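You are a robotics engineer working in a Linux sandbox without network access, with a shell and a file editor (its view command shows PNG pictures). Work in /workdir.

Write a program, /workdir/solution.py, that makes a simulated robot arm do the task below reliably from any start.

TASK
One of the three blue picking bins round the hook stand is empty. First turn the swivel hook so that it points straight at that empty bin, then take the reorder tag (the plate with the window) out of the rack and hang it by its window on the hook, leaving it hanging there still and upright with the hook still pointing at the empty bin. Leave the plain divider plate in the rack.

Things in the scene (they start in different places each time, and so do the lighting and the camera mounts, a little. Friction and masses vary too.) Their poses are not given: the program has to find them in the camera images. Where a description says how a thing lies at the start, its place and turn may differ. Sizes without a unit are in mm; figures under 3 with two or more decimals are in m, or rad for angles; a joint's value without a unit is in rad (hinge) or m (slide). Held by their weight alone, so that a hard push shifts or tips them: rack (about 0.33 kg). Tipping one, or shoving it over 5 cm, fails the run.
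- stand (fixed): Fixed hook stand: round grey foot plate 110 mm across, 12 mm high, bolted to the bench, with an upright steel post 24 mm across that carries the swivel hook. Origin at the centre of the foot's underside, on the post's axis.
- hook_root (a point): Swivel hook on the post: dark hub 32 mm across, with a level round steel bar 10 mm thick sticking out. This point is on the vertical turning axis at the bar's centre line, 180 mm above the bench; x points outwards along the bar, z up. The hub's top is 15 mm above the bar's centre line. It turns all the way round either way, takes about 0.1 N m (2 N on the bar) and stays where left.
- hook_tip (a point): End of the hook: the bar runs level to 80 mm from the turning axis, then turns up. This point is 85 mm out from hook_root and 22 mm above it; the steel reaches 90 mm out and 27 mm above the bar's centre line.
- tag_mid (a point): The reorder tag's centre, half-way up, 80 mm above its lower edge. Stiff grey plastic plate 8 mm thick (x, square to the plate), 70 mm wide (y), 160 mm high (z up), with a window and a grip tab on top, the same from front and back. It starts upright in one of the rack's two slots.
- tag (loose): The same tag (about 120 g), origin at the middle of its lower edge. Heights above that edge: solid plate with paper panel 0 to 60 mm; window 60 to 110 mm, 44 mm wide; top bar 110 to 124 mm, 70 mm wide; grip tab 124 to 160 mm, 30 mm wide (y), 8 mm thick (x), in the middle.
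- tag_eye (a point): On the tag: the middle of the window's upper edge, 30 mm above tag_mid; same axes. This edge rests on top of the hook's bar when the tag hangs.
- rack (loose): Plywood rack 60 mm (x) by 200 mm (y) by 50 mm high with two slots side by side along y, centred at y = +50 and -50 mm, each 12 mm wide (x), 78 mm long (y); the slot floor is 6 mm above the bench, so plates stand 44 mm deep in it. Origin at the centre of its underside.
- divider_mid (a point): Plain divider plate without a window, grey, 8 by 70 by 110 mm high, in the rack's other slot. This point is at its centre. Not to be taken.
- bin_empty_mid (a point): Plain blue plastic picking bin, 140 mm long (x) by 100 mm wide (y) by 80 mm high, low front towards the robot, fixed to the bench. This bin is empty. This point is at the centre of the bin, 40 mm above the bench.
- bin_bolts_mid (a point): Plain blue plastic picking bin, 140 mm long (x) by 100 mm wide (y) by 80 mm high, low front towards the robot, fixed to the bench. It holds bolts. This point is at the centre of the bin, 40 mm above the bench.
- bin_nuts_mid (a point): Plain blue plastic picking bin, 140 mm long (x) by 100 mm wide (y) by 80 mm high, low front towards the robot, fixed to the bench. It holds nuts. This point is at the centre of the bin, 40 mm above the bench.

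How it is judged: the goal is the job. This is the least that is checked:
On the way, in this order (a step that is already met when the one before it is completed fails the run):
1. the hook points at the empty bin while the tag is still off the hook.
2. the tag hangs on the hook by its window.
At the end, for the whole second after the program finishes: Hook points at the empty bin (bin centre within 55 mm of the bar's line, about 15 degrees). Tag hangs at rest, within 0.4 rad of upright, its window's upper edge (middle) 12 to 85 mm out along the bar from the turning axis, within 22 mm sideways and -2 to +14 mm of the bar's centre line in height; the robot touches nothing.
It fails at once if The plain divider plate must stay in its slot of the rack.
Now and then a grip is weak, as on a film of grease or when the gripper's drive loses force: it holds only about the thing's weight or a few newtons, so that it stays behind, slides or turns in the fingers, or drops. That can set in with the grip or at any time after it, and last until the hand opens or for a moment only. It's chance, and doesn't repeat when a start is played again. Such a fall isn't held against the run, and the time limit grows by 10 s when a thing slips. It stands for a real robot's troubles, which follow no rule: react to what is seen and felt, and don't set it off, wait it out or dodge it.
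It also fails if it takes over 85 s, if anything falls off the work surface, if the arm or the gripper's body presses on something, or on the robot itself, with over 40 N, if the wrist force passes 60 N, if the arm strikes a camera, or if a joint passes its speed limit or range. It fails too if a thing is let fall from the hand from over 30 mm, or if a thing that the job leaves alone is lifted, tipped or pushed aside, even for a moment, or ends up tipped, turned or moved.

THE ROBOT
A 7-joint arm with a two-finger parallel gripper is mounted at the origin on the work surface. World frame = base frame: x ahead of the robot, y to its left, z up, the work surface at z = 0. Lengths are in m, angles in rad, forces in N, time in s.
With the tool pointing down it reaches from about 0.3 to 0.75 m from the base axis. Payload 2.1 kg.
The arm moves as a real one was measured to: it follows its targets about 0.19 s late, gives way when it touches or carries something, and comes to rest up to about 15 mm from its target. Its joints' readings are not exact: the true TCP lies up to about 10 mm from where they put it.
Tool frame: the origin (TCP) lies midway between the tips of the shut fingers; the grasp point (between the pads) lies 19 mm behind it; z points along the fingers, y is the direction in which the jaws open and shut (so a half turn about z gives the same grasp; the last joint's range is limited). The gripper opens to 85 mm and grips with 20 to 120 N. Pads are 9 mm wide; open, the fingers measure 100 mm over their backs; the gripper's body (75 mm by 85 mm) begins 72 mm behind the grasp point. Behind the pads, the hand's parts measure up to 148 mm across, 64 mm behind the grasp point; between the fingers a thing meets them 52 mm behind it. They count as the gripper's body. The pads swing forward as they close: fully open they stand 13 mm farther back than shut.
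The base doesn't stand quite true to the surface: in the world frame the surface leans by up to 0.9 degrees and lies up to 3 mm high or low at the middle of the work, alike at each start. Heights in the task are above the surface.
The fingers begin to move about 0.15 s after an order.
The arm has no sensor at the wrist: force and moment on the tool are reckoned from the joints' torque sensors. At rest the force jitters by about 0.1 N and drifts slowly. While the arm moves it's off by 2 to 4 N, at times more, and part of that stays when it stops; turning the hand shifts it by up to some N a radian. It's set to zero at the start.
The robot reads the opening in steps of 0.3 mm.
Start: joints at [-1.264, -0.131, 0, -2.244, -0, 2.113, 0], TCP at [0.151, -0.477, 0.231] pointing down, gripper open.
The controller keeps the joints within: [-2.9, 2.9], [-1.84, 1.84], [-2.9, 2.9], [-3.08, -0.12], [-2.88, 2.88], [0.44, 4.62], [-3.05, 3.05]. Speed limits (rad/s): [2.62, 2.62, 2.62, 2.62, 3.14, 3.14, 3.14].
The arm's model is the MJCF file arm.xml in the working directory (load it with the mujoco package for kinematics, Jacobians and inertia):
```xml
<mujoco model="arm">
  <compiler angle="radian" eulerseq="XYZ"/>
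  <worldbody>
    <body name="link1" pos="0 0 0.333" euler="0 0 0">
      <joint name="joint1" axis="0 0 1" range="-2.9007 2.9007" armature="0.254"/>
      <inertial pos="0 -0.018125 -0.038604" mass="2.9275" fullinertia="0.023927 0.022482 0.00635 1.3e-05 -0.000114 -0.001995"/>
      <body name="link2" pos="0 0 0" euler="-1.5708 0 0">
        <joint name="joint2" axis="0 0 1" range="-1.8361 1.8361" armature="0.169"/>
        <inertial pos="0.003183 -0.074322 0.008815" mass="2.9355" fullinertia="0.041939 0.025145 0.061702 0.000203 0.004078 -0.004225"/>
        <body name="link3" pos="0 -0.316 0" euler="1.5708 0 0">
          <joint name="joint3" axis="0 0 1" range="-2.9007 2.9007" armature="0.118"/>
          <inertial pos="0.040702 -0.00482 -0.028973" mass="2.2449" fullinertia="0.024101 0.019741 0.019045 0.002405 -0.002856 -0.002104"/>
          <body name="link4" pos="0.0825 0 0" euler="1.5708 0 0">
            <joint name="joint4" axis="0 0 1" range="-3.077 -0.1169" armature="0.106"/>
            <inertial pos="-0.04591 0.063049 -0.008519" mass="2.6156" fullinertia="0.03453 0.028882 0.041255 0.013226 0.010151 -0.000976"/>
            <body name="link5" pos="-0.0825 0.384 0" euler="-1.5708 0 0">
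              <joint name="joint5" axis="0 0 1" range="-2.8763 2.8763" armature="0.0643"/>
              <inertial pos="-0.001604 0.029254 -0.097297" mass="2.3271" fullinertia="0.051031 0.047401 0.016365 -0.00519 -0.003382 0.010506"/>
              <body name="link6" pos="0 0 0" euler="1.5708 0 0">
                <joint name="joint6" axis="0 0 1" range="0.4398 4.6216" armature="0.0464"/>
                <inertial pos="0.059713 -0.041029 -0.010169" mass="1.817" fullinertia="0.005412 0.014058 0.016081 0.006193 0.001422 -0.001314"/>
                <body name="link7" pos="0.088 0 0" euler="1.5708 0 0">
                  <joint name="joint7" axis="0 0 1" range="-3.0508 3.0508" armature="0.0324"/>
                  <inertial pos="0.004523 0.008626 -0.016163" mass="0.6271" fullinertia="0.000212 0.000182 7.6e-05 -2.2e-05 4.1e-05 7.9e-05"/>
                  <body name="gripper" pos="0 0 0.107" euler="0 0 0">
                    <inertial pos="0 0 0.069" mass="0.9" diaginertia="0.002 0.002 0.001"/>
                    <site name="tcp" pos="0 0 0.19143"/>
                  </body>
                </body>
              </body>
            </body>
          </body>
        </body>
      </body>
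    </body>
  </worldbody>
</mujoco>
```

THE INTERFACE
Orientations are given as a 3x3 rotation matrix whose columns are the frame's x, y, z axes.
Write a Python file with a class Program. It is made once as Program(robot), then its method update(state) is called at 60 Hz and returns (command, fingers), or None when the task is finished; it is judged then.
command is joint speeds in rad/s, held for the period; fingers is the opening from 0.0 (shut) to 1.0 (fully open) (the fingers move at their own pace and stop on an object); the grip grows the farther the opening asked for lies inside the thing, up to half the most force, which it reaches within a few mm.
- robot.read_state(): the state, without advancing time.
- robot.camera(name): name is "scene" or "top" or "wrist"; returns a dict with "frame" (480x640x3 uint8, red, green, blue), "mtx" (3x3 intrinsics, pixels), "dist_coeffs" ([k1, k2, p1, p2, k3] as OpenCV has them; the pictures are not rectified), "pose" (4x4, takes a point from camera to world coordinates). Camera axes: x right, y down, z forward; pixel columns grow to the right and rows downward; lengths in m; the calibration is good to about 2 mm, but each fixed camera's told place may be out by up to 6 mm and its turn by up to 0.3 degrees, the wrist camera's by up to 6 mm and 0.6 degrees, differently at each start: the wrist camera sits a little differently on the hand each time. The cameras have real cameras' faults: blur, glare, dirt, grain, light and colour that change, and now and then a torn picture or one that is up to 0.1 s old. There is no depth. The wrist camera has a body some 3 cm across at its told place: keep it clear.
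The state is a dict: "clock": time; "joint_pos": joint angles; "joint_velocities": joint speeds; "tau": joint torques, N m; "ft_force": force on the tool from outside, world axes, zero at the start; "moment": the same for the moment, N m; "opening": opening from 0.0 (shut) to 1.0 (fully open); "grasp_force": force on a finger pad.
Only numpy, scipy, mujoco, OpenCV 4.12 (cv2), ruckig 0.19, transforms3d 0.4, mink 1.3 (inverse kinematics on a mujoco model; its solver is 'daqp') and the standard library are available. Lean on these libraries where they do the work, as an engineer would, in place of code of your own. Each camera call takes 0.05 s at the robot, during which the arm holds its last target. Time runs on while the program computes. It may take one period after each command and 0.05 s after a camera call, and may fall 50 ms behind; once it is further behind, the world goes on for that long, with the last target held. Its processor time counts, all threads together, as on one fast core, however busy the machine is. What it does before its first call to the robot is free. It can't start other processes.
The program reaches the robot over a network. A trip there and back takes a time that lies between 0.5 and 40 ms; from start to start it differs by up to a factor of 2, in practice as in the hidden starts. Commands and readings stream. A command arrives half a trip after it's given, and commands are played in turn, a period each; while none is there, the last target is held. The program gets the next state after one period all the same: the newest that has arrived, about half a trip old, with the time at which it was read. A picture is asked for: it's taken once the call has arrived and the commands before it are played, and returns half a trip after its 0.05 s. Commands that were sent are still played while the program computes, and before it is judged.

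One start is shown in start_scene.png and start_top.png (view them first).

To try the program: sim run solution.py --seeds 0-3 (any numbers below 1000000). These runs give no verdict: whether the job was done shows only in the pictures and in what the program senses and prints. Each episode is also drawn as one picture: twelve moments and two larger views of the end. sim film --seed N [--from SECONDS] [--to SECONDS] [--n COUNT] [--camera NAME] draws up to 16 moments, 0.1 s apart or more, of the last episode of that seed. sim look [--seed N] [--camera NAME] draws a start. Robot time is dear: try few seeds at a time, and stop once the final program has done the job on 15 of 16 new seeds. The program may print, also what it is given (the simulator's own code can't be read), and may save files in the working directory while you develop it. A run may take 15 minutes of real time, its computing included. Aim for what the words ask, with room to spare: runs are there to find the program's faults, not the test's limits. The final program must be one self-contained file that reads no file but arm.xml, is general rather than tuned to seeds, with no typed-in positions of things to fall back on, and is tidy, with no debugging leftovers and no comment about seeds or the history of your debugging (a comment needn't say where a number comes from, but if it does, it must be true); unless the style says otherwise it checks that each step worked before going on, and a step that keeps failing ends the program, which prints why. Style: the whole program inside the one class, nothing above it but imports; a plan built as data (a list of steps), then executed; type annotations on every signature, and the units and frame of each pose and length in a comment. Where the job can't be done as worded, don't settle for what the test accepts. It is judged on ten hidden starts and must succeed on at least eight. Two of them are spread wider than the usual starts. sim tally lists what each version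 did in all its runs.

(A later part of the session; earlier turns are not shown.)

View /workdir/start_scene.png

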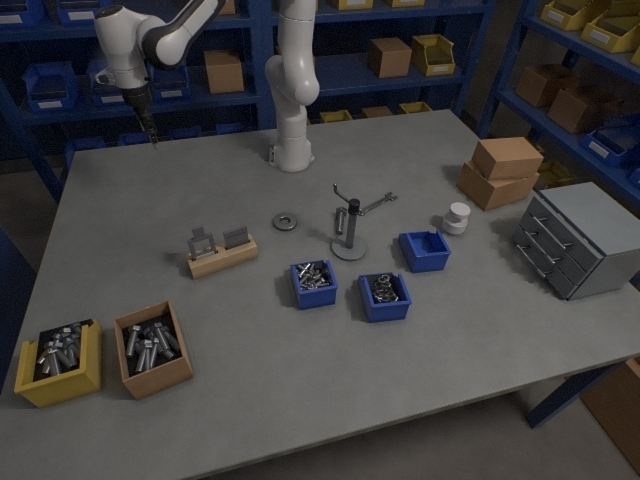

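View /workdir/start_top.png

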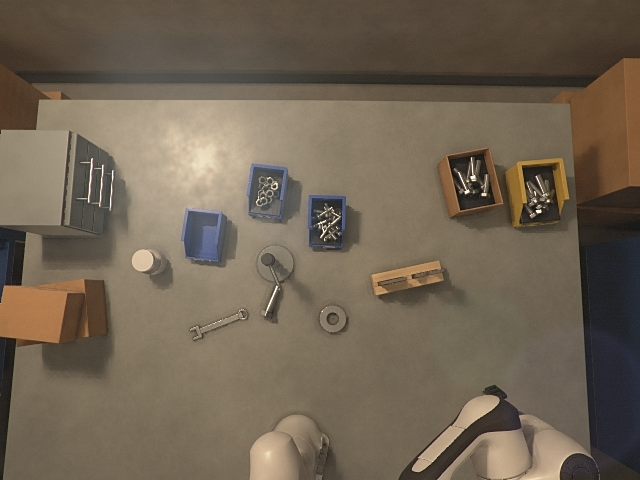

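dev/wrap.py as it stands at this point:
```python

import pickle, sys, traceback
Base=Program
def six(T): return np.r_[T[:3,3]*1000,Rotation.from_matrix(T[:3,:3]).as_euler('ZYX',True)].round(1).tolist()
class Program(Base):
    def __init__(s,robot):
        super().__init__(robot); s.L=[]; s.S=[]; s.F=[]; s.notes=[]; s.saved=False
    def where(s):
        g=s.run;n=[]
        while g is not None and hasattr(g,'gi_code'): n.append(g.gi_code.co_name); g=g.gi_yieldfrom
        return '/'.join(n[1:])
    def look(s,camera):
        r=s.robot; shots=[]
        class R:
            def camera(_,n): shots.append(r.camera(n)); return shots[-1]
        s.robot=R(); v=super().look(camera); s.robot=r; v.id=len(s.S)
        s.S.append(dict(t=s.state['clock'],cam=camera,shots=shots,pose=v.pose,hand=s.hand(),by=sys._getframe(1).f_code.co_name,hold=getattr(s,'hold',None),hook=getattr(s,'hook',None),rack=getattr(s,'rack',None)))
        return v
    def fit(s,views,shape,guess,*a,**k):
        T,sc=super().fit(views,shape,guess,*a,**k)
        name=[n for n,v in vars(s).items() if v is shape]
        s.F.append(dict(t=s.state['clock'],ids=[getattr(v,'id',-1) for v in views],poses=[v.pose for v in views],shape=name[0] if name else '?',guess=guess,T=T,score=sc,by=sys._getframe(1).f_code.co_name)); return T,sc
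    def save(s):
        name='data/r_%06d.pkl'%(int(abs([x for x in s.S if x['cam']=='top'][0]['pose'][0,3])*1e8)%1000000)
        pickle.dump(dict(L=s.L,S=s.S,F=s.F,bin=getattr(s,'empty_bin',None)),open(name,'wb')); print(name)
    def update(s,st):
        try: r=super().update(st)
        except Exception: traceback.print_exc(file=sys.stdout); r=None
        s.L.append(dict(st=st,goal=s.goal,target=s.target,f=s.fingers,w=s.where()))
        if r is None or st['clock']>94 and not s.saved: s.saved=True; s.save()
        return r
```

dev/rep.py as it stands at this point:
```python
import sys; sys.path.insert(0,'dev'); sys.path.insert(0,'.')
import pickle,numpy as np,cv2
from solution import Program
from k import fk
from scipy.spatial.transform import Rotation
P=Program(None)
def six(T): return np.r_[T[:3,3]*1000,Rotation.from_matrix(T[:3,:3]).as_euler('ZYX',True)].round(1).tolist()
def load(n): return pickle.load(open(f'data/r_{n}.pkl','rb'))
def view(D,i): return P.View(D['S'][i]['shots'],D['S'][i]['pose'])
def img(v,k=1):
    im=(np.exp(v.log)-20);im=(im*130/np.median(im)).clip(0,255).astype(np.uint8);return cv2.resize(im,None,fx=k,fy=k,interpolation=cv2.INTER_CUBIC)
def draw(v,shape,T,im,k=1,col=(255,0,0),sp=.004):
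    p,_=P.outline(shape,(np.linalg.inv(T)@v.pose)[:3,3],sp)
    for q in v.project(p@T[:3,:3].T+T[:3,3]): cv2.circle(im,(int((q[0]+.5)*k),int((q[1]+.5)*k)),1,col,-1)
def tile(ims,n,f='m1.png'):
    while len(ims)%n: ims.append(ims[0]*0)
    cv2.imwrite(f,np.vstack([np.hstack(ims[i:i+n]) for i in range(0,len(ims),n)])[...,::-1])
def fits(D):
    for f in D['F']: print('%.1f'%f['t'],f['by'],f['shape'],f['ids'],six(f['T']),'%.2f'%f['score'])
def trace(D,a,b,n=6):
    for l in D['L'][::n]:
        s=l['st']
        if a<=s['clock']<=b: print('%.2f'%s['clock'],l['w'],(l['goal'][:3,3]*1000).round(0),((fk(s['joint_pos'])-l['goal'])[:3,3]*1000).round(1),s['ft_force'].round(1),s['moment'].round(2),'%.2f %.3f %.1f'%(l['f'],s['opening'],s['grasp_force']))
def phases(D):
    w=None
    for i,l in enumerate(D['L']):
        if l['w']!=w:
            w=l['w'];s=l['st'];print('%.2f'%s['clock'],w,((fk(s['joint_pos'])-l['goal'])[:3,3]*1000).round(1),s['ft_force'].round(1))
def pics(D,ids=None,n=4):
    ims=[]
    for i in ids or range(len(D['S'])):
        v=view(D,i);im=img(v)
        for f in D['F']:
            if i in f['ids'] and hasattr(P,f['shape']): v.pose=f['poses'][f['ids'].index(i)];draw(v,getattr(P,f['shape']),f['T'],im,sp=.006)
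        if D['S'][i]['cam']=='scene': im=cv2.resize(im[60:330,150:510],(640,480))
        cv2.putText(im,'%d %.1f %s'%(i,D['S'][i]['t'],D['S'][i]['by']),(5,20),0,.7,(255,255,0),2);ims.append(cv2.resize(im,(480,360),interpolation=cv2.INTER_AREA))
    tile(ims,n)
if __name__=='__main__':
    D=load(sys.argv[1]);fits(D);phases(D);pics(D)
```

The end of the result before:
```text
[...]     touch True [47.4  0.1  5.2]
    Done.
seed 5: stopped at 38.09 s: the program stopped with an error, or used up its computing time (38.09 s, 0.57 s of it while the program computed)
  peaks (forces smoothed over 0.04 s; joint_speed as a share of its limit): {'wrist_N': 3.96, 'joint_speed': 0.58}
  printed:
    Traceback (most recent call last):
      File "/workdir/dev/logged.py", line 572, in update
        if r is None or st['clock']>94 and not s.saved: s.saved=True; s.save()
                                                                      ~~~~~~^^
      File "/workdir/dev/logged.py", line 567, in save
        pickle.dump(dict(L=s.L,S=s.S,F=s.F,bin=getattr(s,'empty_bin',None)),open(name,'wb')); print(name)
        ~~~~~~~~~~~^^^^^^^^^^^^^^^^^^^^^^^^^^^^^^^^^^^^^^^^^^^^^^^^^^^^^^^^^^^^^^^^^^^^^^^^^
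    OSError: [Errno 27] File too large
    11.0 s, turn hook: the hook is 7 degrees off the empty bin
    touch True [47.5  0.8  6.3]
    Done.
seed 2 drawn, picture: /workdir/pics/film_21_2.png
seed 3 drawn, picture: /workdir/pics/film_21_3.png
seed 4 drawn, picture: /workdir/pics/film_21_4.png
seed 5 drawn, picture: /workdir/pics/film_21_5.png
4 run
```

```bash
cd /workdir; python3 - <<'E'
s=open('dev/wrap.py').read()
s=s.replace("v.id=len(s.S)\n","v.id=len(s.S)\n        a,b,c=(x['frame'] for x in shots); shots=[dict(shots[0],frame=np.maximum(np.minimum(a,b),np.minimum(np.maximum(a,b),c)))]*3\n")
s=s.replace("pickle.dump(dict(L=s.L,S=s.S,F=s.F,bin=getattr(s,'empty_bin',None)),open(name,'wb')); print(name)","pickle.dump(dict(L=s.L,S=s.S[:25],F=s.F,bin=getattr(s,'empty_bin',None)),open(name,'wb')); pickle.dump(s.S[25:55],open(name+'2','wb')); print(name)")
open('dev/wrap.py','w').write(s)
s=open('dev/rep.py').read()
s=s.replace("def load(n): return pickle.load(open(f'data/r_{n}.pkl','rb'))","def load(n):\n    import os\n    D=pickle.load(open(f'data/r_{n}.pkl','rb'))\n    if os.path.exists(f'data/r_{n}.pkl2'): D['S']+=pickle.load(open(f'data/r_{n}.pkl2','rb'))\n    return D")
open('dev/rep.py','w').write(s)
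E
ls -la data/r_*; rm data/r_898911.pkl data/r_780814.pkl; python3 -c "
import sys; sys.path.insert(0,'dev')
from rep import *
D=load('937535');fits(D);trace(D,15.5,33,6);pics(D);import os;os.rename('m1.png','m2.png')
D=load('241014');fits(D);phases(D);trace(D,22,27,8);pics(D,range(3,23))"
```

View /workdir/m2.png

View /workdir/m1.png

```text
-rw-r--r-- 1 agent agent 64749134 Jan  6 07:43 data/r_241014.pkl
-rw-r--r-- 1 agent agent 67108864 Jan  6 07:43 data/r_780814.pkl
-rw-r--r-- 1 agent agent 39926197 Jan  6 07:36 data/r_791180.pkl
-rw-r--r-- 1 agent agent 67108864 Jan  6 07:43 data/r_898911.pkl
-rw-r--r-- 1 agent agent 31285675 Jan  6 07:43 data/r_937535.pkl
0.1 survey pads [0] [3.6, 1.2, -0.7, 0.0, 0.0, 0.0] 1.13
0.1 survey stand [1, 2] [509.9, 149.2, 180.0, 0.0, 0.0, 0.0] 0.65
0.1 survey stand [1] [509.8, 147.2, 180.0, 0.0, -0.0, 1.5] 0.93
0.1 survey stand [2] [505.1, 151.0, 180.0, 0.0, 0.6, 0.9] 1.00
3.4 sight_hook stand [3] [513.0, 142.9, 181.9, -0.0, -1.0, 0.3] 0.57
3.4 sight_hook stand_and_bar [3] [513.9, 143.0, 178.2, -178.9, 0.9, -0.3] 1.04
8.1 track_hook stand [4] [510.5, 144.0, 179.4, 61.3, -0.9, -0.5] 0.46
8.1 track_hook bar [4] [510.5, 144.0, 179.4, 57.1, -0.9, -0.4] 0.16
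8.1 track_hook stand_and_bar [4] [510.8, 143.6, 179.3, 57.6, -1.0, -0.3] 0.67
10.4 sight_hook stand [5] [510.8, 144.5, 182.0, 57.6, -0.9, -0.5] 0.62
10.4 sight_hook stand_and_bar [5] [511.7, 142.9, 178.2, 61.8, -1.1, -0.4] 1.15
12.6 grip_tag rack_shape [6] [466.1, -220.2, 48.3, -1.1, 0.7, -1.5] 1.00
12.6 grip_tag tag_head [6] [466.1, -170.2, 113.0, -1.0, -0.7, -1.5] 0.94
12.6 grip_tag tag_head [6] [467.9, -267.1, 115.5, -1.3, 2.8, -1.6] 0.36
14.2 grip_tag rack_shape [7] [464.3, -218.1, 50.4, -1.1, -0.5, -3.0] 1.35
14.2 grip_tag racked_tag [7] [465.8, -164.6, 113.7, -1.8, -1.8, -3.0] 0.71
21.2 track_hook stand [9] [509.7, 143.1, 178.8, 61.8, -1.1, -0.6] 0.53
21.2 track_hook bar [9] [509.7, 143.1, 178.8, 62.0, -1.1, -0.6] 0.63
21.2 track_hook stand_and_bar [9] [509.8, 144.4, 180.6, 61.8, -1.0, -0.9] 0.89
21.2 carry_tag tag_shape [9, 10] [560.0, 247.9, 193.1, 62.3, 1.6, -5.9] 0.72
15.52 grip_tag/settle [ 466. -165.  126.] [-0.7 -0.5  2.4] [-0.1 -0.2  1.8] [0.   0.08 0.  ] 0.40 0.399 0.0
15.62 grip_tag/settle [ 466. -165.  126.] [-0.4 -0.4  1.8] [-0.3 -0.1  1.9] [0.01 0.08 0.02] 0.40 0.399 0.0
15.72 grip_tag/settle [ 466. -165.  126.] [-0.7 -0.   1.2] [-0.2 -0.6  1.6] [0.02 0.05 0.03] 0.40 0.399 0.0
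15.82 grip_tag/settle [ 466. -165.  126.] [-1.   0.1  0.9] [-0.3 -0.2  1.5] [0.01 0.06 0.02] 0.40 0.399 0.0
15.92 grip_tag/pause [ 466. -165.  126.] [-0.8  0.   1. ] [-0.5 -0.   1.7] [0.02 0.06 0.01] 0.00 0.399 0.0
16.02 grip_tag/pause [ 466. -165.  126.] [-0.6  0.   1. ] [-0.4 -0.4  1.9] [0.01 0.07 0.03] 0.00 0.358 0.0
16.12 grip_tag/pause [ 466. -165.  126.] [-0.6 -0.   1. ] [-0.5 -0.3  1.9] [0.   0.08 0.01] 0.00 0.184 0.0
16.22 grip_tag/pause [ 466. -165.  126.] [-0.3 -0.1  1.3] [ 0.  -0.4  1. ] [ 0.   -0.02  0.03] 0.00 0.075 58.8
16.32 grip_tag/pause [ 466. -165.  126.] [-0.2 -0.1  1.2] [-0.5 -0.4  3. ] [0.03 0.16 0.02] 0.00 0.075 59.0
16.57 carry_tag/move/follow [ 466. -165.  126.] [-0.2 -0.1  1.1] [-0.3 -0.3  2.8] [0.02 0.16 0.03] 0.00 0.075 59.0
16.68 carry_tag/move/follow [ 466. -165.  128.] [-0.2 -0.1 -1.3] [-0.5 -0.4  2.7] [0.03 0.15 0.02] 0.00 0.075 59.0
16.77 carry_tag/move/follow [ 466. -165.  136.] [-0.2 -0.2 -9. ] [-0.3 -0.3  1. ] [0.04 0.13 0.02] 0.00 0.075 59.0
16.88 carry_tag/move/follow [ 466. -165.  148.] [  0.6  -0.4 -20.5] [-1.3 -0.3 -0.7] [0.03 0.33 0.06] 0.00 0.075 58.7
16.98 carry_tag/move/follow [ 466. -165.  162.] [  1.7  -0.7 -29.6] [-0.6 -0.8 -2.6] [0.01 0.17 0.03] 0.00 0.075 58.7
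17.07 carry_tag/move/follow [ 466. -165.  176.] [  1.8  -0.8 -32.7] [-0.4 -1.2 -2.8] [0.04 0.09 0.07] 0.00 0.075 58.7
17.18 carry_tag/move/follow [ 466. -165.  190.] [  1.9  -0.9 -31.3] [-1.6 -1.4 -3.2] [0.03 0.08 0.09] 0.00 0.075 58.7
17.27 carry_tag/move/follow [ 466. -165.  204.] [  1.8  -0.8 -28.7] [-0.3 -1.1 -2.8] [ 0.04 -0.15  0.09] 0.00 0.075 58.7
17.38 carry_tag/move/follow [ 466. -165.  218.] [  2.4  -0.9 -27. ] [-1.  -1.  -1.9] [ 0.03 -0.18  0.09] 0.00 0.075 58.7
17.48 carry_tag/move/follow [ 466. -165.  232.] [  1.8  -0.7 -27.4] [-0.  -1.5 -3.9] [ 0.04 -0.25  0.11] 0.00 0.075 58.7
17.57 carry_tag/move/follow [ 466. -165.  243.] [  1.4  -0.6 -26.1] [-0.2 -1.4 -3.3] [ 0.05 -0.19  0.12] 0.00 0.075 58.7
17.68 carry_tag/move/follow [ 466. -165.  249.] [  2.1  -0.8 -19.5] [ 0.1 -1.5 -2.6] [ 0.04 -0.17  0.13] 0.00 0.075 58.7
17.77 carry_tag/move/follow [ 466. -165.  250.] [  2.6  -1.  -10.4] [-0.4 -1.4 -1.5] [ 0.03 -0.15  0.1 ] 0.00 0.075 58.7
17.88 carry_tag/follow [ 466. -164.  250.] [ 2.1 -1.  -4.3] [-0.7 -1.4 -1.7] [ 0.05 -0.16  0.1 ] 0.00 0.075 58.7
17.98 carry_tag/follow [ 466. -163.  250.] [ 1.  -2.2 -1.8] [-0.6 -1.6 -1.8] [ 0.05 -0.12  0.11] 0.00 0.075 58.7
18.07 carry_tag/follow [ 467. -159.  250.] [ 0.1 -4.9 -1.2] [-0.3 -1.9 -1.8] [ 0.03 -0.1   0.12] 0.00 0.075 58.7
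18.18 carry_tag/follow [ 469. -154.  249.] [-1.3 -7.8 -0.9] [-0.2 -2.  -1. ] [ 0.04 -0.03  0.12] 0.00 0.075 58.7
18.27 carry_tag/follow [ 472. -147.  249.] [ -3.8 -10.8  -0.4] [ 0.  -1.4 -0. ] [0.04 0.05 0.11] 0.00 0.075 58.7
18.38 carry_tag/follow [ 478. -138.  248.] [ -7.9 -14.    0.3] [-0.7 -0.7 -0. ] [0.   0.03 0.04] 0.00 0.075 58.7
18.48 carry_tag/follow [ 487. -129.  247.] [-14.5 -16.7   0.8] [-1.6 -1.5 -0.5] [0.02 0.01 0.11] 0.00 0.075 58.7
18.57 carry_tag/follow [ 498. -119.  246.] [-21.2 -17.8   1.2] [-1.6 -0.7 -1.5] [ 0.01 -0.03  0.05] 0.00 0.075 58.7
18.68 carry_tag/follow [ 512. -109.  245.] [-25.8 -17.8   1.8] [-0.6 -2.5 -0.7] [0.1  0.02 0.19] 0.00 0.075 58.7
18.77 carry_tag/follow [ 527. -100.  244.] [-29.2 -18.1   2. ] [-1.5 -0.1 -1.8] [ 0.02 -0.12  0.01] 0.00 0.075 58.7
18.88 carry_tag/follow [543. -90. 243.] [-32.6 -18.8   1.7] [-0.7 -0.4 -1.1] [ 0.01 -0.03  0.03] 0.00 0.075 58.7
18.98 carry_tag/follow [561. -78. 242.] [-35.5 -20.3   1.3] [-1.4  0.3 -1.2] [-0.02 -0.06 -0.04] 0.00 0.075 58.7
19.07 carry_tag/follow [580. -66. 241.] [-37.6 -22.6   1.4] [-1.3 -1.2 -2.3] [ 0.04 -0.16  0.06] 0.00 0.075 58.7
19.18 carry_tag/follow [599. -51. 240.] [-39.  -25.6   1.7] [-1.6  0.3 -2.4] [-0.01 -0.21 -0.05] 0.00 0.075 58.7
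19.27 carry_tag/follow [617. -34. 239.] [-39.6 -29.5   2. ] [-0.6 -1.1 -1.1] [-0.   -0.07  0.04] 0.00 0.075 58.7
19.38 carry_tag/follow [635. -14. 238.] [-39.1 -34.3   2. ] [ 0.4 -0.8 -2. ] [ 0.02 -0.1   0.05] 0.00 0.075 58.7
19.48 carry_tag/follow [652.   8. 237.] [-36.9 -39.8   1.7] [ 0.5 -0.8 -2.5] [ 0.03 -0.16  0.04] 0.00 0.075 58.7
19.57 carry_tag/follow [665.  34. 236.] [-32.9 -45.6   1.3] [-1.5 -1.  -1.5] [-0.02 -0.19 -0.04] 0.00 0.075 58.7
19.68 carry_tag/follow [675.  63. 235.] [-26.7 -51.1   1. ] [-0.6 -1.1 -1.9] [ 0.   -0.21 -0.  ] 0.00 0.075 58.7
19.77 carry_tag/follow [679.  94. 234.] [-18.3 -55.5   0.7] [ 1.9 -1.5 -1.2] [ 0.02 -0.1   0.12] 0.00 0.075 58.7
19.88 carry_tag/follow [678. 126. 233.] [ -7.5 -58.3   0.3] [ 0.6 -1.  -1.8] [ 0.04 -0.21  0.05] 0.00 0.075 58.7
19.98 carry_tag/follow [670. 158. 232.] [  5.2 -58.6  -0.3] [ 1.9  0.2 -2.6] [ 0.07 -0.23  0.03] 0.00 0.075 58.7
20.07 carry_tag/follow [655. 187. 231.] [ 19.6 -55.4  -0.9] [ 0.5 -1.2 -2.8] [ 0.17 -0.32  0.03] 0.00 0.075 58.7
20.18 carry_tag/follow [634. 210. 230.] [ 33.8 -47.2  -0.4] [ 0.6 -0.5 -2.3] [ 0.2  -0.32  0.02] 0.00 0.075 58.8
20.27 carry_tag/follow [613. 226. 229.] [ 44.3 -33.2   0.2] [ 1.4  1.1 -1.6] [ 0.2  -0.25  0.  ] 0.00 0.075 58.8
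20.38 carry_tag/follow [595. 236. 228.] [ 44.8 -19.6  -0.9] [ 1.8  1.3 -2.7] [ 0.27 -0.14  0.08] 0.00 0.075 58.7
20.48 carry_tag/follow [581. 241. 228.] [39.  -9.5 -1.4] [ 2.1  1.3 -1.9] [ 0.22 -0.02  0.13] 0.00 0.075 58.7
20.57 carry_tag/follow [572. 243. 228.] [30.5 -3.4 -0.4] [ 0.8  0.8 -2.7] [ 0.25 -0.09  0.06] 0.00 0.075 58.7
20.68 carry_tag/follow [568. 244. 227.] [18.9 -0.9  1.4] [ 0.7  1.5 -1.7] [0.11 0.02 0.05] 0.00 0.075 58.8
20.77 carry_tag/follow [567. 244. 227.] [ 8.3 -0.3  2.3] [ 0.2  0.9 -1.5] [0.1  0.05 0.06] 0.00 0.075 58.7
20.88 carry_tag/settle [567. 244. 227.] [ 3.2 -0.2  1.8] [ 0.4  0.5 -1.6] [ 0.1  -0.02  0.04] 0.00 0.075 58.7
20.98 carry_tag/settle [567. 244. 227.] [ 1.9 -0.1 -0.1] [ 1.   1.1 -1.6] [ 0.05 -0.1   0.02] 0.00 0.075 58.7
21.07 carry_tag/settle [567. 244. 227.] [ 1.3 -0.1 -1.5] [ 0.9  1.8 -1.7] [ 0.01 -0.08 -0.01] 0.00 0.075 58.7
21.64 carry_tag/move/follow [567. 244. 227.] [ 1.4  0.1 -0.6] [ 0.8  1.7 -2. ] [ 0.05 -0.12 -0.03] 0.00 0.075 58.8
21.74 carry_tag/move/follow [567. 244. 228.] [ 1.1  0.6 -1.6] [ 0.7  1.6 -2. ] [ 0.03 -0.11 -0.02] 0.00 0.075 58.8
21.84 carry_tag/move/follow [568. 242. 233.] [-0.1  2.7 -5.9] [ 0.7  1.6 -2.1] [ 0.09 -0.11 -0.01] 0.00 0.075 58.7
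21.94 carry_tag/move/follow [570. 239. 239.] [ -2.    5.4 -12. ] [ 0.8  1.3 -2.5] [ 0.15 -0.13  0.04] 0.00 0.075 58.7
22.04 carry_tag/move/follow [571. 236. 245.] [ -4.7   4.9 -14.4] [ 0.3  1.1 -4. ] [ 0.17 -0.17  0.  ] 0.00 0.075 58.7
22.14 carry_tag/move/follow [572. 235. 248.] [-4.8  1.  -9.6] [ 0.4  1.5 -2.3] [-0.03 -0.16 -0.02] 0.00 0.075 58.7
22.24 carry_tag/move/follow [572. 235. 248.] [-2.3 -2.  -2.7] [ 1.   1.4 -1.3] [-0.12 -0.22 -0.03] 0.00 0.075 58.7
22.34 hang_tag/move/follow [572. 235. 248.] [-0.6 -2.   0.1] [ 0.8  1.1 -1.3] [-0.1  -0.26 -0.04] 0.00 0.075 58.7
22.44 hang_tag/move/follow [571. 233. 248.] [ 0.  1. -1.] [ 0.4  0.1 -1.6] [-0.01 -0.23  0.01] 0.00 0.075 58.7
22.54 hang_tag/move/follow [569. 229. 248.] [ 2.5  4.9 -2.6] [ 0.3  0.2 -2. ] [-0.02 -0.26  0.  ] 0.00 0.075 58.7
22.64 hang_tag/move/follow [566. 224. 248.] [ 6.   8.4 -2.5] [-0.2  0.6 -1.6] [-0.02 -0.23 -0.02] 0.00 0.075 58.7
22.74 hang_tag/move/follow [563. 218. 248.] [10.  10.9 -2. ] [ 0.1  0.7 -1.2] [-0.05 -0.27 -0.03] 0.00 0.075 58.7
22.84 hang_tag/move/follow [561. 213. 248.] [12.3 11.9 -1.8] [ 0.8  1.4 -1.4] [-0.09 -0.29 -0.03] 0.00 0.075 58.7
22.94 hang_tag/move/follow [558. 208. 248.] [11.5 11.7 -2. ] [ 1.4  1.1 -1. ] [-0.12 -0.22  0.05] 0.00 0.075 58.7
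23.04 hang_tag/move/follow [555. 203. 248.] [10.6 12.1 -1.6] [ 3.   7.  -3.2] [ 1.91 -1.16 -0.46] 0.00 0.075 58.9
23.14 hang_tag/move/follow [552. 197. 248.] [12.8 17.1 -1. ] [ 3.6  7.5 -2.4] [ 1.97 -1.44 -0.49] 0.00 0.075 58.8
0.1 survey pads [0] [-1.2, 0.7, 2.7, 0.0, 0.0, 0.0] 1.14
0.1 survey stand [1, 2] [503.1, 52.8, 180.0, 0.0, 0.0, 0.0] 0.58
0.1 survey stand [1] [500.8, 48.4, 180.0, -0.0, -1.1, 0.8] 0.80
0.1 survey stand [2] [503.9, 52.3, 180.0, 0.0, 0.4, 1.0] 0.87
3.1 sight_hook stand [3] [510.3, 47.4, 174.3, 0.0, -0.3, -0.6] 0.56
3.1 sight_hook stand_and_bar [3] [510.1, 47.5, 174.0, 144.1, 0.7, 0.1] 0.91
7.3 track_hook stand [4] [507.6, 48.7, 177.9, 75.2, -0.1, -0.5] 0.46
7.3 track_hook bar [4] [507.6, 48.7, 177.9, 74.0, -0.1, -0.5] 0.17
7.3 track_hook stand_and_bar [4] [506.1, 50.3, 181.5, 74.1, 0.3, -1.1] 0.60
9.6 sight_hook stand [5] [506.6, 48.6, 182.2, 74.1, 0.1, -1.1] 0.60
9.6 sight_hook stand_and_bar [5] [507.3, 48.0, 180.0, 74.8, 0.1, -1.0] 1.11
11.8 grip_tag rack_shape [6] [487.5, -300.3, 49.0, 12.3, 0.8, -1.3] 1.08
11.8 grip_tag tag_head [6] [476.7, -250.4, 113.9, 12.5, -0.1, -1.3] 0.98
11.8 grip_tag tag_head [6] [501.1, -341.8, 116.0, 12.8, 2.8, -1.3] 0.36
13.4 grip_tag rack_shape [7] [486.5, -299.4, 49.5, 12.5, -0.2, -2.8] 1.20
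13.4 grip_tag racked_tag [7] [477.5, -248.4, 113.1, 13.3, -0.0, -2.8] 0.90
20.4 track_hook stand [9] [506.4, 46.7, 178.7, 74.8, -0.5, -0.6] 0.57
20.4 track_hook bar [9] [506.4, 46.7, 178.7, 75.2, -0.5, -0.6] 0.70
20.4 track_hook stand_and_bar [9] [506.6, 46.1, 177.7, 75.3, -0.5, -0.7] 1.00
20.4 carry_tag tag_shape [9, 10] [540.8, 157.9, 217.4, 74.4, 1.0, 2.2] 0.62
23.8 track_hook stand [11] [507.6, 47.7, 177.8, 75.3, -0.0, -0.6] 0.54
23.8 track_hook bar [11] [507.6, 47.7, 177.8, 74.9, -0.0, -0.6] 0.52
23.8 track_hook stand_and_bar [11] [507.2, 48.4, 179.5, 74.8, 0.0, -0.8] 0.87
0.00 survey/pause [0. 0. 0.] [0. 0. 0.]
0.05 measure_hook/move/follow [ 0. -0.  0.] [ 0.  -0.   0.1]
2.81 measure_hook/settle [-5.8 -4.3 -4.9] [-1.6 -1.2 -2. ]
3.14 turn_hook/move/follow [-0.3  0.4 -1.1] [-1.8 -1.8 -2.3]
4.10 turn_hook/settle [ 8.  -3.5  3.9] [-2.7  0.4 -0.9]
4.48 turn_hook/move/follow [-0.9  0.1 -0.3] [-2.5 -0.4 -0.5]
5.43 turn_hook/follow [-1.5 -0.5  3.4] [-1.6  0.  -1.9]
7.07 turn_hook/settle [-4.6 -2.5 -1.7] [-5.8 -2.1  0.2]
7.28 turn_hook/move/follow [-2.8 -2.1 -1.8] [-5.6 -2.3 -0.4]
9.21 turn_hook/settle [-8.6 -2.9 -4.1] [-3.4  0.  -1.7]
9.62 grip_tag/move/follow [ 1.3  0.2 -0.5] [-3.3  0.  -2.2]
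11.42 grip_tag/settle [-5.6  8.3 -2.6] [-0.9 -1.4 -2.6]
11.82 grip_tag/move/follow [-0.8 -0.7  0.1] [-1.7 -0.3 -3.7]
13.08 grip_tag/settle [10.2 -4.8  4.4] [-0.9 -0.  -3.1]
13.45 grip_tag/move/follow [ 0.7 -0.1 -0.3] [ 0.1 -0.8 -2.5]
14.67 grip_tag/settle [-0.7  0.9  3.8] [-1.9  0.  -2.5]
15.10 grip_tag/pause [-0.5  1.   0.9] [-2.4 -0.6 -2.1]
15.65 carry_tag/move/follow [0.1 0.7 1.2] [-2.1 -0.2 -1.3]
17.09 carry_tag/follow [ 2.9 -0.4 -6.9] [-0.1 -0.1 -2.4]
20.14 carry_tag/settle [ 7.5 -1.1  0.9] [-2.4  0.2 -2.7]
20.43 carry_tag/move/follow [ 1.8 -0.9 -1.3] [-2.7 -0.2 -2.2]
21.32 hang_tag/move/follow [ 3.8  2.3 -0.5] [-2.6 -0.4 -1.4]
23.41 hang_tag/settle [-2.3  0.7  4.4] [-0.8  0.  -1.6]
23.76 hang_tag/move/follow [-1.6  0.8 -0.5] [-0.9  0.5 -1.7]
24.47 hang_tag/lower_to_touch [-2.3 -1.4 -1.9] [-1.1  0.3 -1.6]
25.43 hang_tag/settle [ 0.3 -0.7  0. ] [-3.1  0.8  3. ]
25.65 hang_tag [ 0.7 -0.5  0.4] [-1.9  1.2 -2.1]
26.48 hang_tag/pause [ 0.3 -0.1  0.2] [-1.6  1.1 -1.3]
26.98 hang_tag/move/follow [ 0.3 -0.1  0.2] [-1.5  0.8 -1.5]
27.90 check_job/move/follow [ 1.8  0.7 -5.2] [-2.1 -2.4 -2. ]
28.67 check_job/settle [5.9 8.9 0.7] [-1.  -0.2 -1.7]
29.10 check_job/pause [ 0.1 -0.4  0.7] [-0.7  1.  -1.9]
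32.20  [0.2 0.1 0.5] [-0.8  0.6 -1.9]
22.09 hang_tag/move/follow [524. 118. 224.] [ 5.  11.9 -0.5] [-1.5  0.7 -2.6] [ 0.1   0.14 -0.  ] 0.00 0.075 58.6
22.23 hang_tag/move/follow [521. 111. 224.] [ 4.  12.2 -0.5] [-1.6  0.2 -1.9] [ 0.04  0.13 -0.01] 0.00 0.075 58.6
22.36 hang_tag/move/follow [519. 103. 224.] [ 3.9 12.5 -0.3] [-1.6  0.8 -1.3] [0.07 0.11 0.01] 0.00 0.075 58.6
22.49 hang_tag/move/follow [518.  96. 224.] [ 3.9 11.4 -0.3] [-2.2  0.7 -1.6] [ 0.07  0.16 -0.  ] 0.00 0.075 58.6
22.62 hang_tag/move/follow [517.  93. 224.] [ 2.9  7.2 -0.5] [-2.   0.2 -2.1] [ 0.02  0.15 -0.02] 0.00 0.075 58.6
22.76 hang_tag/move/follow [517.  93. 224.] [ 1.4  3.4 -0.3] [-1.4  0.2 -1.8] [ 0.01  0.13 -0.01] 0.00 0.075 58.6
22.89 hang_tag/move/follow [517.  93. 223.] [0.5 2.2 1.4] [-1.4  0.8 -1.7] [0.07 0.12 0.01] 0.00 0.075 58.6
23.02 hang_tag/move/follow [517.  93. 217.] [-0.1  1.4  5.3] [-0.8  0.4 -1.4] [ 0.05  0.06 -0.  ] 0.00 0.075 58.6
23.16 hang_tag/move/follow [517.  93. 211.] [-1.5  0.9  7.4] [-1.   0.6 -1.5] [ 0.07  0.09 -0.  ] 0.00 0.075 58.6
23.29 hang_tag/move/follow [517.  93. 208.] [-2.5  0.6  6.6] [-0.7  0.7 -1.5] [0.06 0.06 0.02] 0.00 0.075 58.6
23.43 hang_tag/settle [517.  93. 208.] [-2.2  0.7  4. ] [-0.9  0.1 -1.8] [ 0.02  0.09 -0.01] 0.00 0.075 58.6
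23.56 hang_tag/settle [517.  93. 208.] [-1.7  0.7  1.3] [-1.   0.3 -1.8] [ 0.04  0.09 -0.01] 0.00 0.075 58.6
23.69 hang_tag/settle [517.  93. 208.] [-1.6  0.8 -0.5] [-0.9  0.3 -2.1] [ 0.06  0.08 -0.01] 0.00 0.075 58.6
24.15 hang_tag/move/follow [517.  93. 208.] [-1.5  0.6 -0.6] [-1.1  0.5 -1.8] [ 0.06  0.1  -0.  ] 0.00 0.075 58.6
24.28 hang_tag/move/follow [517.  94. 209.] [-2.  -0.7 -1.7] [-1.   0.3 -1.7] [ 0.06  0.08 -0.  ] 0.00 0.075 58.6
24.42 hang_tag/move/follow [518.  95. 210.] [-2.3 -1.4 -2.2] [-1.1  0.5 -1.9] [ 0.05  0.11 -0.  ] 0.00 0.075 58.6
24.55 hang_tag/lower_to_touch [518.  95. 208.] [-2.1 -1.4 -0. ] [-1.2  0.4 -1.9] [ 0.05  0.1  -0.  ] 0.00 0.075 58.6
24.68 hang_tag/lower_to_touch [518.  95. 205.] [-1.9 -1.4  2.7] [-1.2  0.4 -2. ] [ 0.05  0.12 -0.01] 0.00 0.075 58.6
24.82 hang_tag/lower_to_touch [518.  95. 203.] [-1.7 -1.3  5.3] [-1.4  0.4 -1.8] [ 0.05  0.14 -0.  ] 0.00 0.075 58.6
24.95 hang_tag/lower_to_touch [518.  95. 200.] [-0.8 -1.1  6.2] [-1.4  0.5 -1.6] [ 0.07  0.12 -0.01] 0.00 0.075 58.6
25.08 hang_tag/lower_to_touch [518.  95. 197.] [-0.3 -0.9  4.9] [-1.5  1.2 -1.6] [0.12 0.11 0.01] 0.00 0.075 58.6
25.22 hang_tag/lower_to_touch [518.  95. 195.] [-0.3 -0.8  3.7] [-1.3  1.3 -1.8] [0.1  0.12 0.02] 0.00 0.075 58.6
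25.35 hang_tag/lower_to_touch [518.  95. 192.] [ 0.2 -0.7  5.9] [-2.   1.  -0.2] [0.08 0.26 0.03] 0.00 0.075 59.0
25.48 hang_tag/settle [518.  95. 198.] [ 0.4 -0.7 -0.1] [-3.2  0.6  3.8] [0.01 0.66 0.02] 0.00 0.075 59.1
25.62 hang_tag/settle [518.  95. 198.] [ 0.9 -0.5  0.6] [-1.6  1.1 -2.4] [0.11 0.15 0.01] 0.00 0.075 58.7
25.75 hang_tag [518.  95. 198.] [ 0.3 -0.5  0.1] [-1.1  0.9  0.2] [ 0.06 -0.01 -0.01] 0.06 0.075 58.8
25.88 hang_tag [518.  95. 198.] [ 0.4 -0.5  0.2] [-1.7  0.7 -0.7] [0.03 0.16 0.02] 0.08 0.075 58.8
26.02 hang_tag [518.  95. 198.] [ 0.4 -0.4  0.2] [-1.8  0.7 -0.9] [0.02 0.16 0.01] 0.09 0.075 58.4
26.15 hang_tag [518.  95. 198.] [ 0.4 -0.4  0.2] [-1.6  1.2 -2.2] [0.1  0.15 0.01] 0.11 0.089 21.0
26.28 hang_tag [518.  95. 198.] [ 0.4 -0.2  0.2] [-1.7  1.  -1.4] [0.11 0.16 0.01] 0.12 0.102 0.0
26.42 hang_tag [518.  95. 198.] [ 0.3 -0.1  0.2] [-1.6  1.  -1.4] [0.1  0.16 0.  ] 0.13 0.116 0.0
26.55 hang_tag/pause [518.  95. 198.] [ 0.3 -0.1  0.2] [-1.7  1.  -1.4] [0.12 0.16 0.01] 0.35 0.129 0.0
26.68 hang_tag/pause [518.  95. 198.] [ 0.3 -0.1  0.2] [-1.6  1.  -1.4] [0.11 0.16 0.01] 0.35 0.211 0.0
26.82 hang_tag/pause [518.  95. 198.] [ 0.3 -0.1  0.2] [-1.6  1.  -1.5] [ 0.11  0.17 -0.  ] 0.35 0.351 0.0
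26.95 hang_tag/pause [518.  95. 198.] [ 0.3 -0.1  0.2] [-1.5  0.9 -1.4] [0.1  0.16 0.01] 0.35 0.351 0.0
```

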